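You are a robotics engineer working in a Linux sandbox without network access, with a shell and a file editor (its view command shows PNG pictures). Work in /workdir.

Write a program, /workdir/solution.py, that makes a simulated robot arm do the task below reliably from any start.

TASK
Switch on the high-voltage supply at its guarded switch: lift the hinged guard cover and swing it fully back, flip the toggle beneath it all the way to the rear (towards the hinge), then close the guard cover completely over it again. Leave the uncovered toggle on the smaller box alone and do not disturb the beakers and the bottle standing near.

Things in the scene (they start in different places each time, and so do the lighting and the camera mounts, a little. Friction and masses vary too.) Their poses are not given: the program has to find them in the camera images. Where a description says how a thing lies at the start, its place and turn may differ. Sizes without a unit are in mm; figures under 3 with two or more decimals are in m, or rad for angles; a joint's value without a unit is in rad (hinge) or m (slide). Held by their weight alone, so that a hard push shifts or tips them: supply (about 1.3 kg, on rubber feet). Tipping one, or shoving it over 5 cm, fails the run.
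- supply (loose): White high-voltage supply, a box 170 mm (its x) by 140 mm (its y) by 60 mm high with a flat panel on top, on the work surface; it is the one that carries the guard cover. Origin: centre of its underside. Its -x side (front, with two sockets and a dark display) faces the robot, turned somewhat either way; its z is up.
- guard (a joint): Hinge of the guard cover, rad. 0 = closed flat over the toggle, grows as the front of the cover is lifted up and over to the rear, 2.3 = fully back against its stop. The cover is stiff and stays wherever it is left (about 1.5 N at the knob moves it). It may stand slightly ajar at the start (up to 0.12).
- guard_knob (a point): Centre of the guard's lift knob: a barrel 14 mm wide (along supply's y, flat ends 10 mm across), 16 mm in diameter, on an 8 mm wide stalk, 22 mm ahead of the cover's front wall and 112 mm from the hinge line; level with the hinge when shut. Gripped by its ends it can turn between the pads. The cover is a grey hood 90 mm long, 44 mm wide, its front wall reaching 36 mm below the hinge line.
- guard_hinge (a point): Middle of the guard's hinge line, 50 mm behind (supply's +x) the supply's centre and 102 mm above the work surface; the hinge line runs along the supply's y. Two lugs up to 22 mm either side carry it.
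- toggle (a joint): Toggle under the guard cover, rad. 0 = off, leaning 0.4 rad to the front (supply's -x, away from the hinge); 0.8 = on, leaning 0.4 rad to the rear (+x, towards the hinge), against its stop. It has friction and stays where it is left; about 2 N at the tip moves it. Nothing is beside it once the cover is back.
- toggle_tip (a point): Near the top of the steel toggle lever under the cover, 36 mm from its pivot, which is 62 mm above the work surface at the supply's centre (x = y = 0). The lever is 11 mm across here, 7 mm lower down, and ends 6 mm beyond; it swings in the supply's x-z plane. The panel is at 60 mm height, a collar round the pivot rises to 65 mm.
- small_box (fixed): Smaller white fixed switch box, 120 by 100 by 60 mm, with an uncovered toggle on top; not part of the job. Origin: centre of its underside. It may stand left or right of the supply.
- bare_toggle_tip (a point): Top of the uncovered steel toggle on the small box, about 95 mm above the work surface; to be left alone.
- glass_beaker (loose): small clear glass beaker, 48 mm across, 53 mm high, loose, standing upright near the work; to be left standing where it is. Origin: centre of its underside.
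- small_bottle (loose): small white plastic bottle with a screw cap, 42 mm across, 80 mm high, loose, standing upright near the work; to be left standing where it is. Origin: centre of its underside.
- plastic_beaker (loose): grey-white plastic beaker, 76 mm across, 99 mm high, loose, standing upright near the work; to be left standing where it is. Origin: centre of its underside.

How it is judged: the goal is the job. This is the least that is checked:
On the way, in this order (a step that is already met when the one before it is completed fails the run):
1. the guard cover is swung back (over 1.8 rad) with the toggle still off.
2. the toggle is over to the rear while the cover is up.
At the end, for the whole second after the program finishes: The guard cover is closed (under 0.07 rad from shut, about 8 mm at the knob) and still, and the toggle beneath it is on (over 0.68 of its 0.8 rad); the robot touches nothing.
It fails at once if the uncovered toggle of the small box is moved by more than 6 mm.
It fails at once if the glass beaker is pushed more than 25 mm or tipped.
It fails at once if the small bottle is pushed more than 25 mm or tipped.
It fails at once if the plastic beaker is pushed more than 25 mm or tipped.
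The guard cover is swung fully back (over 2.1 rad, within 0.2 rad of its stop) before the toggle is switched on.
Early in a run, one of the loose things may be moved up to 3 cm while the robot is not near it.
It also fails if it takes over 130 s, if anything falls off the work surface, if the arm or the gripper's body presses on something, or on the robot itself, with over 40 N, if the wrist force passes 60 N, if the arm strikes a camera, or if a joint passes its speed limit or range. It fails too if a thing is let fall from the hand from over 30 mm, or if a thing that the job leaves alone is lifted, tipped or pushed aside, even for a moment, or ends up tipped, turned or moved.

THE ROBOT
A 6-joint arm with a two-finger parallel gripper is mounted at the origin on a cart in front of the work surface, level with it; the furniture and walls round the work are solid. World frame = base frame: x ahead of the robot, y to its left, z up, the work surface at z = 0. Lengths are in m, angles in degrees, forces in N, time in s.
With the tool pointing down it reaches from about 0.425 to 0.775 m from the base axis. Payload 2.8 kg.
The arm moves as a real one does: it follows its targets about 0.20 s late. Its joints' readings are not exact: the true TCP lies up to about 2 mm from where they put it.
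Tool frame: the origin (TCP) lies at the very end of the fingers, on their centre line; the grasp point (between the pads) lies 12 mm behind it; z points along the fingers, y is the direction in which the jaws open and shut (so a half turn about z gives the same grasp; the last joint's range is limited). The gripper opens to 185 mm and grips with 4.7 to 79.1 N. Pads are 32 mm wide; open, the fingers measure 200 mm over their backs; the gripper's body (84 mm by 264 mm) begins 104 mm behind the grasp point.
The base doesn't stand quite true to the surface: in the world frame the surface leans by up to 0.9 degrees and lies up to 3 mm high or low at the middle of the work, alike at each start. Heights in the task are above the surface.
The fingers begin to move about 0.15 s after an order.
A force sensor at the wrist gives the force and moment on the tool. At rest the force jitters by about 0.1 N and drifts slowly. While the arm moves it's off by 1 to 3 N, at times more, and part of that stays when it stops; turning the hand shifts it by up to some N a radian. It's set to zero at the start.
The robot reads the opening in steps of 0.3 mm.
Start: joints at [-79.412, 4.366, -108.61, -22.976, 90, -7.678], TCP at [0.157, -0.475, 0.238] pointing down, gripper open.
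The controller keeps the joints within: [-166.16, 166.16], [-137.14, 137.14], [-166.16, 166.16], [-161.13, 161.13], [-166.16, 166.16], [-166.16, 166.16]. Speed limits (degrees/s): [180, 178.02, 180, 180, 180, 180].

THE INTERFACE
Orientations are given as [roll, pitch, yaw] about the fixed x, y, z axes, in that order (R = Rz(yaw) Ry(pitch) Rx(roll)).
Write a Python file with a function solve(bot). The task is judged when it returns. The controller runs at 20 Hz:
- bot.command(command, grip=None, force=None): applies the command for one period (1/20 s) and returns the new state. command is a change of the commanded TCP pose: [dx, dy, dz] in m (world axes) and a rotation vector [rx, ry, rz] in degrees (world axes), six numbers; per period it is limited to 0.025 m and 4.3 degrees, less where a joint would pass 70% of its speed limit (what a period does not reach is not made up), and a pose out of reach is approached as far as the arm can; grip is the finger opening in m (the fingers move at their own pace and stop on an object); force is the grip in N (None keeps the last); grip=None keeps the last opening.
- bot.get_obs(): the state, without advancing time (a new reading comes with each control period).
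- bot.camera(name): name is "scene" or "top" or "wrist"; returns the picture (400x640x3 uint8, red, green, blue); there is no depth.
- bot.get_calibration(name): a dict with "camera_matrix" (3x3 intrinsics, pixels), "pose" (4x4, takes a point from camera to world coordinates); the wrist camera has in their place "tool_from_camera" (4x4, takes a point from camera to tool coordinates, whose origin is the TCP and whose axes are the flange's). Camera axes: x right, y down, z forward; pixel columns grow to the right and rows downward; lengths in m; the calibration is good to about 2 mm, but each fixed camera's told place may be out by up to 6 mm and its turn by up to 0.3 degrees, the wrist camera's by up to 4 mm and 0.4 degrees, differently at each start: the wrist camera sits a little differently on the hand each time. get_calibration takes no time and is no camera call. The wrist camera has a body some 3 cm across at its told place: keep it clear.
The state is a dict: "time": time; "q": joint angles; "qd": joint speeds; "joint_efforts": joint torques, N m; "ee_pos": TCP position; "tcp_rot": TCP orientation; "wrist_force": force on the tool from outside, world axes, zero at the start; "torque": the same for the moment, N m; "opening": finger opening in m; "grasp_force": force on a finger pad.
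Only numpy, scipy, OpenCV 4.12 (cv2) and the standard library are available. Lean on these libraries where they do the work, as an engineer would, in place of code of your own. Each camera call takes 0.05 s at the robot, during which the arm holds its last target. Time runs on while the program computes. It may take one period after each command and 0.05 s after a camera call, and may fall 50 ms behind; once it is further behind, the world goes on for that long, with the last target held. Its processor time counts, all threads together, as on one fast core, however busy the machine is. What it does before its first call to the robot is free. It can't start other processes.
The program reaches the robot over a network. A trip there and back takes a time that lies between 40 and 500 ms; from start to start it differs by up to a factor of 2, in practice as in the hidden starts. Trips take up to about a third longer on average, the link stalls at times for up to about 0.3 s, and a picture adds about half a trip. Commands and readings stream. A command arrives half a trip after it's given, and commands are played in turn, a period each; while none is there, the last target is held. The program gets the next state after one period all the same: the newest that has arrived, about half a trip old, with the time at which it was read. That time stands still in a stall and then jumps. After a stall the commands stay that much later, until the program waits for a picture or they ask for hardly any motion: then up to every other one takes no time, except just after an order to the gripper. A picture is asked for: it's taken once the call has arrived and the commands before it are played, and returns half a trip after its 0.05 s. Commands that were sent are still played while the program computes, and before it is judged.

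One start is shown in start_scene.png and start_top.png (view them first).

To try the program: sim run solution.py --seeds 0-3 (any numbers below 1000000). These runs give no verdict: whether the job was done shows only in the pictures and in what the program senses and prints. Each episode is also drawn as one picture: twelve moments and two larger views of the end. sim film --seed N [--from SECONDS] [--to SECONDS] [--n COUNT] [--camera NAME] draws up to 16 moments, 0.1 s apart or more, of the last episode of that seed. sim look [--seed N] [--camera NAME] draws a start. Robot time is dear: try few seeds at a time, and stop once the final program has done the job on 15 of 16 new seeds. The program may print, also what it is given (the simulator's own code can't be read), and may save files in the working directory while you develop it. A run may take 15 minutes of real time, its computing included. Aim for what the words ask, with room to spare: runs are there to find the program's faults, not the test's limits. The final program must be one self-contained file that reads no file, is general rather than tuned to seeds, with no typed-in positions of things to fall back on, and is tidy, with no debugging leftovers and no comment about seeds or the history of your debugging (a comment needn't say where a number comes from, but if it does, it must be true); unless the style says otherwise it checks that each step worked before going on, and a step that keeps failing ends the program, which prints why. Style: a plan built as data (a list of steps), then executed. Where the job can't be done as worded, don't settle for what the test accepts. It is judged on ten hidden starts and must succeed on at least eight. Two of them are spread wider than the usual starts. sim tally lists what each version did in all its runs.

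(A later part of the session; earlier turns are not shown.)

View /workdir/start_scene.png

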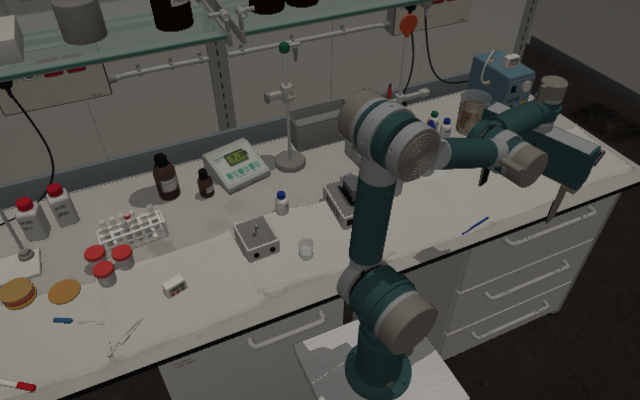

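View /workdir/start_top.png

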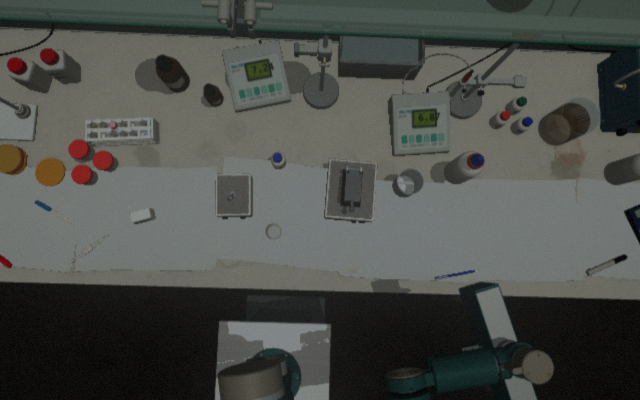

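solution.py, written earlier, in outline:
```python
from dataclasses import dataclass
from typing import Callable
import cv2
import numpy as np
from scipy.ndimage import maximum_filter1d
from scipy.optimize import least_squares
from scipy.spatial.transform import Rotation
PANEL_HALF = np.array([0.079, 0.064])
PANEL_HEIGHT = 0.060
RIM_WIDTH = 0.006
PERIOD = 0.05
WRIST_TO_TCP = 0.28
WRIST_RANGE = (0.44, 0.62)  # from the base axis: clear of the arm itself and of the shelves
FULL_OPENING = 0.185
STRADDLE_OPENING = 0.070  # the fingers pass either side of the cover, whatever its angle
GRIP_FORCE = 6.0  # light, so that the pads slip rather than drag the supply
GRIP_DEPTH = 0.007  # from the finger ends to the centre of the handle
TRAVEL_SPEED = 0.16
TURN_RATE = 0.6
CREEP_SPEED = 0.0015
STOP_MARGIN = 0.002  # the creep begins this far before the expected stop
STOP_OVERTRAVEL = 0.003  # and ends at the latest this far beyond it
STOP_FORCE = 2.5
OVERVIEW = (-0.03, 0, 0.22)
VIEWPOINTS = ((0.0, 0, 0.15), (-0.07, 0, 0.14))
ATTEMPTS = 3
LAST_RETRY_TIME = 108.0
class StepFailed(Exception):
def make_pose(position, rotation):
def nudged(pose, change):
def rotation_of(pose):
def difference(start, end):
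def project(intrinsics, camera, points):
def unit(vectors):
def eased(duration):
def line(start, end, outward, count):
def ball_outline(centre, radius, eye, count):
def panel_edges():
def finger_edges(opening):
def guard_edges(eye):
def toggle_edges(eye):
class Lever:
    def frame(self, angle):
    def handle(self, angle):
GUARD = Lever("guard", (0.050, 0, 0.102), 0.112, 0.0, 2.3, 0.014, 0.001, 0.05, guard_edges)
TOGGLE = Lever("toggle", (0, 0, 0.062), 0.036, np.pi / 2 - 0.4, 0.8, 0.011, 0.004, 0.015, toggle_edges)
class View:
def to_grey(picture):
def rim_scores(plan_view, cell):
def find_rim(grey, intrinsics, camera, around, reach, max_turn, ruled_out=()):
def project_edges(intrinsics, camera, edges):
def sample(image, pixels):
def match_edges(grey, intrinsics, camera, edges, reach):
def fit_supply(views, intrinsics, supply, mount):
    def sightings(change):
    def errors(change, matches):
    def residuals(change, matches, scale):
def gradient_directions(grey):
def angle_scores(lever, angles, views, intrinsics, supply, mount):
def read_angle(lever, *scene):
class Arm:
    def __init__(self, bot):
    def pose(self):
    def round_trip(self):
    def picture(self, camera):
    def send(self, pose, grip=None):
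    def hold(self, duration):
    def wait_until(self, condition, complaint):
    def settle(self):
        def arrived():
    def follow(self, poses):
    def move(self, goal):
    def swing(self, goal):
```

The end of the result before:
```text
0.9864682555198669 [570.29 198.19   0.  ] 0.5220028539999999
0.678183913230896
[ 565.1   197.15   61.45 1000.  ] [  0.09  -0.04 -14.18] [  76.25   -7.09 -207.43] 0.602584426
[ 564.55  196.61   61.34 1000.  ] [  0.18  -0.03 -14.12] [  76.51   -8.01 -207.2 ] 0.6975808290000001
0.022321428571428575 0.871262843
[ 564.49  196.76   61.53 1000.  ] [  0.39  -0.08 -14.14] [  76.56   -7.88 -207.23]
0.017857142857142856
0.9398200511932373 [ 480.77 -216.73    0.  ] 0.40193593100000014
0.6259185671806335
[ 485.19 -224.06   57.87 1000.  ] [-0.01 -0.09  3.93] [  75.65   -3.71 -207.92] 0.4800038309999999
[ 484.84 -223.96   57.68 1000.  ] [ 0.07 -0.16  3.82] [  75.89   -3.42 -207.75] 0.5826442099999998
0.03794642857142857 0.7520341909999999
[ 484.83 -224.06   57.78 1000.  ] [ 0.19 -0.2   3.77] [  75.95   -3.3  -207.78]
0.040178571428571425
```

```bash
cd /workdir; cat solution.py rec.py > dev.py; sim run dev.py --seeds 0
```

```text
seed 0: ran (108.16 s, 2.67 s of it while the program computed)
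  peaks (forces smoothed over 0.04 s; joint_speed as a share of its limit): {'wrist_N': 12.23, 'joint_speed': 0.16}
  printed:
    0.0 s: find the supply
        fit [564.9 197.2  61.2] [  0.    -0.03 -14.17] [  76.2   -7.1 -207.4]
    7.4 s: measure the supply
        fit [564.6 196.7  61.2] [  0.19   0.1  -14.19] [  76.4   -7.4 -207.3]
    11.9 s: swing the guard back
        crept 3.8 mm, peak dF 10.9 end [ 1.9 -4.   6.7] opening 13.7
        fit [563.2 198.2  61.4] [  0.21   0.14 -14.14] [  76.7   -7.4 -207.2]
      the guard is at -0.018 rad
      failed: the guard is at -0.02 rad, not within 2.22 to 2.4
    33.9 s: swing the guard back
        fit [562.9 198.1  61. ] [  0.4    0.2  -14.08] [  76.7   -7.9 -207.1]
      failed: the fingers missed the guard
    45.4 s: swing the guard back
        fit [563.1 198.1  61.3] [  0.49   0.08 -14.2 ] [  76.7   -7.6 -207.1]
        crept 4.2 mm, peak dF 7.1 end [0.9 2.1 3.9] opening 13.7
        fit [564.5 198.   61.5] [  0.67   0.19 -14.06] [  76.7   -7.6 -207.1]
      the guard is at 2.306 rad
    66.8 s: switch the toggle on
        crept 2.3 mm, peak dF 6.4 end [-5.8 -2.7 -0.1] opening 10.6
        fit [564.9 197.9  61.5] [  0.74   0.13 -13.95] [  76.7   -7.7 -207.1]
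      the toggle is at 0.806 rad
    82.4 s: close the guard
        crept 4.3 mm, peak dF 8.9 end [-3.3 -2.1  4.8] opening 13.7
        fit [564.6 197.4  61.3] [  0.64   0.36 -14.47] [  76.7   -7.5 -207.2]
      the guard is at 0.013 rad
    103.3 s: withdraw
    Done: the supply is on and its guard is closed.
        d/r4714.pkl rim [0.99, 0.68, 0.61, 0.43, 0.56, 0.57, 0.46, 0.44, 0.65] trip 0.3555666666666659
seed 0 drawn, picture: /workdir/pics/film_4_0.png
1 run
```

```bash
cd /workdir; python3 -c "import matplotlib" ; cat > show.py <<'E'
from solution import *
import pickle,sys
L=pickle.load(open(sys.argv[1],'rb'));rows=[]
for k in map(int,sys.argv[2:]):
    vs,K,_,_,S,X=L['fits'][k];V=[View(*v) for v in vs];row=[];A={}
    for lv in GUARD,TOGGLE:
        a=np.arange(-.04,lv.travel+.1,.0005/lv.radius);sc=angle_scores(lv,a,V,K,S,X);i=sc.argmax();A[lv]=a[i]
        m=abs(a-a[i])*lv.radius>.004;print(k,lv.name,a[i].round(3),sc[i].round(2),'2nd',a[m][sc[m].argmax()].round(2),sc[m].max().round(2))
    for v in V:
        Z=3.;b=cv2.cvtColor(cv2.resize(v.grey,None,fx=Z,fy=Z,interpolation=cv2.INTER_CUBIC).clip(0,255).astype(np.uint8),cv2.COLOR_GRAY2BGR)
        for lv,c in((GUARD,(0,0,255)),(TOGGLE,(0,255,0))):
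            T=np.linalg.inv(S@lv.frame(A[lv]))@v.tool@X
            for u in project(K,T,lv.edges(T[:3,3])[:,:3]): cv2.circle(b,tuple(np.int32((u+.5)*Z)),1,c,-1)
        row.append(b[0:900,660:1290])
    rows.append(np.vstack(row))
cv2.imwrite('m.png',np.hstack(rows))
E
python3 show.py d/r4714.pkl 2 5 6
cat > fl.py <<'E'
import pickle,sys,numpy as np
np.set_printoptions(precision=1,suppress=True,linewidth=160)
L=pickle.load(open(sys.argv[1],'rb'))
for p,a,b,S,n,sense in L['marks']:
    print(n,sense)
    for i in list(range(p,a,8))+list(range(a,b+24,5)):
        o=L['log'][i][2];print('*' if a<=i<b else ' ',round(o['time'],2),(o['ee_pos']-S[:3,3])@S[:3,:3]*1e3,(o['wrist_force']-L['log'][p][2]['wrist_force'])@S[:3,:3],round(o['opening']*1e3,1),round(o['grasp_force'],1))
E
python3 fl.py d/r4714.pkl
```

View /workdir/m.png

View /workdir/pics/film_4_0.png

```text
2 guard 2.308 0.2 2nd -0.02 0.17
2 toggle 0.029 0.72 2nd 0.15 0.42
5 guard 2.308 0.25 2nd 0.02 0.23
5 toggle 0.029 0.74 2nd 0.15 0.37
6 guard 2.308 0.27 2nd -0.01 0.21
6 toggle 0.807 0.65 2nd 0.57 0.26
guard 1
  14.88 [-62.9   0.2  97.9] [0. 0. 0.] 69.9 0.0
  15.28 [-63.    0.   97.3] [0.1 0.2 0.2] 69.9 0.0
  15.68 [-63.    0.   97.3] [0.2 0.  0.3] 23.7 0.0
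  16.07 [-63.    0.   97.3] [-0.   0.   0.2] 22.2 0.0
  16.48 [-63.   -0.   97.3] [ 0.1 -0.   0.1] 18.7 0.0
  16.88 [-63.   -0.4  97.1] [ 0.1 -2.1  0.4] 13.7 6.0
  17.27 [-63.   -0.4  97. ] [-0.  -2.   0.3] 13.7 6.0
  17.68 [-63.   -0.4  97.1] [ 0.  -2.1  0.3] 13.7 6.0
  18.08 [-64.1  -1.   97.3] [ 4.9  2.1 -1.6] 13.7 6.0
  18.48 [-63.3  -0.8 108.6] [-1.5 -4.  -1.7] 13.7 6.0
  18.88 [-59.   -0.1 126.3] [-3.8 -3.1 -0.7] 13.7 6.0
  19.28 [-49.8  -0.2 148. ] [-4.2 -4.3  0. ] 13.7 6.0
  19.67 [-34.3  -0.1 169.9] [-2.2 -3.4 -0.9] 13.7 6.0
  20.08 [ -9.2   0.3 191.9] [-3.9 -4.3  3. ] 13.7 6.0
  20.48 [ 19.7   0.4 204. ] [-2.4 -4.4  3.6] 13.7 6.0
  20.88 [ 49.5   0.8 207.8] [-0.9 -2.7 -3.1] 13.7 6.0
  21.28 [ 78.    1.2 205.3] [-1.2 -2.5 -0.6] 13.7 6.0
  21.67 [ 99.7   1.  198.3] [-0.5 -3.  -0.3] 13.7 6.0
  22.08 [115.3  -0.3 189. ] [ 2.7 -5.   3.8] 13.7 6.0
* 22.27 [119.9  -0.4 185.8] [ 2.6 -4.7  3.6] 13.7 6.0
* 22.52 [123.9  -0.4 182.6] [ 2.7 -4.7  2.9] 13.7 6.0
* 22.77 [125.3  -0.5 181.3] [ 2.8 -4.9  2.7] 13.7 6.0
* 23.0 [125.4  -0.3 181.1] [ 3.7 -1.3  3.7] 13.7 6.0
* 23.27 [125.4  -0.3 181.1] [ 4.2 -1.2  4.1] 13.7 6.0
* 23.52 [125.4  -0.4 181.1] [ 4.  -1.1  4.2] 13.7 6.0
* 23.78 [125.4  -0.3 181. ] [ 4.2 -1.2  4.5] 13.7 6.0
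* 24.03 [125.7  -0.2 180.8] [ 4.2 -2.7  4.3] 13.7 6.0
* 24.06 [125.7  -0.2 180.8] [ 4.2 -2.7  4.3] 13.7 6.0
* 24.53 [126.1  -0.2 180.4] [ 4.7 -3.3  4.9] 13.7 6.0
* 24.78 [126.3  -0.2 180.2] [ 4.3 -3.2  4.8] 13.7 6.0
* 25.03 [126.6  -0.2 180. ] [ 4.6 -3.4  4.8] 13.7 6.0
* 25.28 [126.9  -0.2 179.7] [ 4.6 -3.5  4.7] 13.7 6.0
* 25.52 [127.1  -0.1 179.5] [ 2.4 -3.9  6.1] 13.7 6.0
  25.75 [127.3  -0.  179.4] [ 0.3 -4.4  7.5] 13.7 6.0
  26.02 [127.6   0.1 179.3] [-1.4 -4.7  8.7] 13.7 6.0
  26.27 [127.9   0.  179.2] [-1.2 -4.7  8.8] 13.7 6.0
  26.52 [126.7  -0.3 176.1] [ 0.2  0.3 -1.3] 52.7 0.0
  26.78 [126.7  -0.3 176.1] [ 0.5 -0.1 -1.2] 69.9 0.0
guard 1
  53.93 [125.5   0.1 178.7] [0. 0. 0.] 69.9 0.0
  54.35 [125.8   0.  178.6] [-0.   0.1  0.1] 69.9 0.0
  54.75 [125.8  -0.  178.6] [0.  0.2 0.1] 23.7 0.0
  55.15 [125.8   0.  178.6] [-0.1  0.1  0. ] 22.2 0.0
  55.53 [125.8  -0.  178.6] [0.  0.1 0. ] 19.0 0.0
  55.94 [125.8  -0.3 178.5] [-1.8 -0.9 -0.4] 13.7 6.0
  56.35 [125.8  -0.3 178.5] [-1.8 -0.8 -0.4] 13.7 6.0
* 56.67 [125.9  -0.3 178.5] [-1.9 -0.9 -0.4] 13.7 6.0
* 56.94 [125.9  -0.3 178.5] [-1.9 -0.9 -0.4] 13.7 6.0
* 57.18 [125.4  -0.4 178.9] [2.3 0.7 0.7] 13.7 6.0
* 57.43 [124.6  -0.3 179.5] [ 0.6 -0.4 -1.2] 13.7 6.0
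* 57.7 [124.4  -0.2 179.7] [-0.4 -1.3 -2.3] 13.7 6.0
* 57.96 [124.4  -0.2 179.8] [-0.8 -1.7 -2.9] 13.7 6.0
* 58.2 [124.4  -0.2 179.8] [-0.6 -1.8 -2.8] 13.7 6.0
* 58.45 [124.4  -0.2 179.8] [-1.4 -1.8 -3.4] 13.7 6.0
* 58.68 [124.7   0.2 180.3] [-3.5 -0.  -6.2] 13.7 6.0
* 58.93 [125.3   0.4 180.2] [-3.1 -1.1 -3.4] 13.7 6.0
* 59.17 [125.8   0.4 179.7] [-1.7 -0.5 -1.6] 13.7 6.0
* 59.46 [126.2   0.3 179.3] [-1.   0.6 -0.6] 13.7 6.0
* 59.7 [126.6   0.3 179. ] [-0.5  1.  -0.1] 13.7 6.0
* 59.95 [126.8   0.2 178.8] [0.8 1.7 1.5] 13.7 6.0
* 60.2 [127.1   0.2 178.5] [1.5 2.2 3.3] 13.7 6.0
  60.45 [127.3   0.2 178.3] [-1.5  1.4  6.1] 13.7 6.0
  60.7 [127.6   0.2 178.2] [-2.1  0.9  6.8] 13.7 6.0
  60.94 [126.9  -0.4 176. ] [0.4 0.2 0.1] 37.1 0.0
  61.2 [126.9  -0.4 176. ] [0.2 0.2 0. ] 69.6 0.0
  61.44 [126.9  -0.4 176. ] [0.4 0.1 0.1] 69.9 0.0
toggle 1
  69.86 [-17.6   0.2  89. ] [0. 0. 0.] 69.9 0.0
  70.25 [-17.4   0.   88.5] [-0.1 -0.1  0.1] 69.9 0.0
  70.66 [-17.3  -0.   88.4] [-0.3  0.2  0.1] 21.5 0.0
  71.06 [-17.3  -0.   88.4] [-0.1  0.   0.1] 19.0 0.0
  71.44 [-17.3  -0.   88.4] [-0.1  0.   0. ] 16.8 0.0
  71.85 [-17.3  -0.   88.4] [-0.3 -0.9  0.3] 10.6 6.0
  72.22 [-17.3  -0.1  88.4] [-0.4 -1.1  0.5] 10.6 6.0
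  72.67 [-17.3  -0.   88.5] [-0.3 -1.   0.2] 10.6 6.0
  73.07 [-14.8   0.   89.3] [-1.7 -1.8 -1.5] 10.6 6.0
  73.46 [-8.3  0.  90.7] [-1.9 -2.3 -1.9] 10.6 6.0
  73.86 [ 0.8  0.  90.6] [-2.3 -1.7 -1.8] 10.6 6.0
* 73.95 [ 2.6  0.  90.3] [-2.5 -1.5 -1.6] 10.6 6.0
* 74.21 [ 6.5  0.  89.4] [-2.8 -1.9 -1.5] 10.6 6.0
* 74.38 [ 7.7 -0.  89. ] [-2.8 -1.8 -1.6] 10.6 6.0
* 74.68 [ 8.   0.  88.9] [-2.9 -1.9 -1.6] 10.6 6.0
* 74.96 [ 8.1  0.  88.9] [-3.  -1.6 -2. ] 10.6 6.0
* 75.21 [ 8.1  0.  88.9] [-3.1 -1.9 -1.8] 10.6 6.0
* 75.45 [ 8.4 -0.  88.8] [-3.2 -1.8 -2.2] 10.6 6.0
* 75.71 [ 8.7  0.  88.6] [-3.  -1.8 -2. ] 10.6 6.0
* 75.94 [ 9.   0.  88.5] [-3.2 -1.6 -2.2] 10.6 6.0
* 76.21 [ 9.3  0.1 88.4] [-4.8 -2.5 -0.8] 10.6 6.0
  76.42 [ 9.5  0.1 88.3] [-6.2 -2.7  0.8] 10.6 6.0
  76.71 [ 9.9  0.2 88.3] [-6.9 -2.8  1.6] 10.6 6.0
  76.95 [11.   0.4 89. ] [-0.2  0.3  0.2] 28.1 0.0
  77.2 [11.   0.2 88.7] [-0.3  0.2  0. ] 68.0 0.0
  77.43 [11.   0.3 88.6] [-0.3  0.1 -0.1] 69.9 0.0
guard -1
  86.23 [125.3   0.1 178.6] [0. 0. 0.] 69.9 0.0
  86.61 [125.7   0.  178.6] [ 0.3 -0.  -0. ] 69.9 0.0
  87.03 [125.8  -0.  178.5] [ 0.1 -0.  -0. ] 23.4 0.0
  87.42 [125.7   0.  178.5] [ 0.1 -0.  -0. ] 22.2 0.0
  87.84 [125.7   0.  178.5] [ 0.1 -0.  -0.2] 18.7 0.0
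  88.22 [125.7   0.1 178.5] [ 0.8  2.6 -0.3] 13.7 6.0
  88.63 [125.7   0.1 178.5] [ 0.7  2.6 -0.2] 13.7 6.0
  89.03 [125.7   0.1 178.6] [ 0.6  2.5 -0.2] 13.7 6.0
  89.44 [124.4  -0.2 179.6] [2.9 3.3 1.5] 13.7 6.0
  89.83 [115.4  -0.6 186.2] [ 2.1  3.4 -0. ] 13.7 6.0
  90.23 [100.6  -1.4 194.8] [ 1.1  2.7 -1.4] 13.7 6.0
  90.62 [ 79.2  -1.1 202.8] [ 0.6  1.6 -0.9] 13.7 6.0
  91.03 [ 51.7  -0.8 206.9] [ 2.3  2.5 -0.4] 13.7 6.0
  91.43 [ 22.6  -0.4 205. ] [ 3.4  1.  -2.9] 13.7 6.0
  91.83 [ -8.4   0.  191.7] [-2.  -2.6  7.6] 13.7 6.0
  92.13 [-27.2   0.2 177.3] [-3.9 -2.1  7.2] 13.7 6.0
  92.41 [-40.5   0.2 162.5] [-0.1 -0.4  1.5] 13.7 6.0
  93.03 [-55.    0.1 137.2] [-3.7 -1.2  4.2] 13.7 6.0
  93.42 [-60.6   0.1 117.9] [-3.6 -1.   2.7] 13.7 6.0
* 93.68 [-62.2   0.1 108.4] [-3.  -1.3  2.3] 13.7 6.0
* 93.92 [-62.8   0.  102. ] [-2.5 -1.6  2.1] 13.7 6.0
* 94.15 [-63.    0.   98.4] [-2.1 -1.5  2.3] 13.7 6.0
* 94.43 [-63.    0.1  97.1] [-1.8 -2.   2.2] 13.7 6.0
* 94.68 [-63.    0.1  97.1] [-1.9 -1.6  2.2] 13.7 6.0
* 94.93 [-63.   0.  97.] [-1.8 -1.7  2.2] 13.7 6.0
* 95.17 [-63.    0.   96.8] [-1.9 -1.7  2.1] 13.7 6.0
* 95.42 [-63.    0.   96.4] [-1.4 -1.8  2.1] 13.7 6.0
* 95.68 [-63.   0.  96.] [-1.7 -1.5  2.2] 13.7 6.0
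* 95.93 [-63.   -0.   95.6] [-1.5 -1.4  2.1] 13.7 6.0
* 96.17 [-63.    0.   95.3] [-1.5 -1.5  2.1] 13.7 6.0
* 96.42 [-63.   -0.   94.9] [-1.4 -1.4  2. ] 13.7 6.0
* 96.67 [-63.   -0.   94.5] [-1.7 -1.3  2. ] 13.7 6.0
* 96.92 [-63.    0.   94.2] [-1.5 -1.1  2. ] 13.7 6.0
* 97.18 [-63.   -0.   93.8] [-1.5 -1.2  2.1] 13.7 6.0
  97.42 [-62.9   0.   93.6] [-4.  -2.1  5.7] 13.7 6.0
  97.67 [-62.9   0.1  93.4] [-5.8 -4.   9.2] 13.7 6.0
  97.93 [-62.8   0.2  93.2] [-0.7  0.1  1.2] 15.9 0.0
  98.19 [-62.9   0.1  92.6] [-0.  -0.2  1.2] 60.5 0.0
  98.4 [-62.9   0.1  92.6] [-0.1  0.   1.4] 69.9 0.0
Traceback (most recent call last):
  File "<string>", line 1, in <module>
    import matplotlib
ModuleNotFoundError: No module named 'matplotlib'
```

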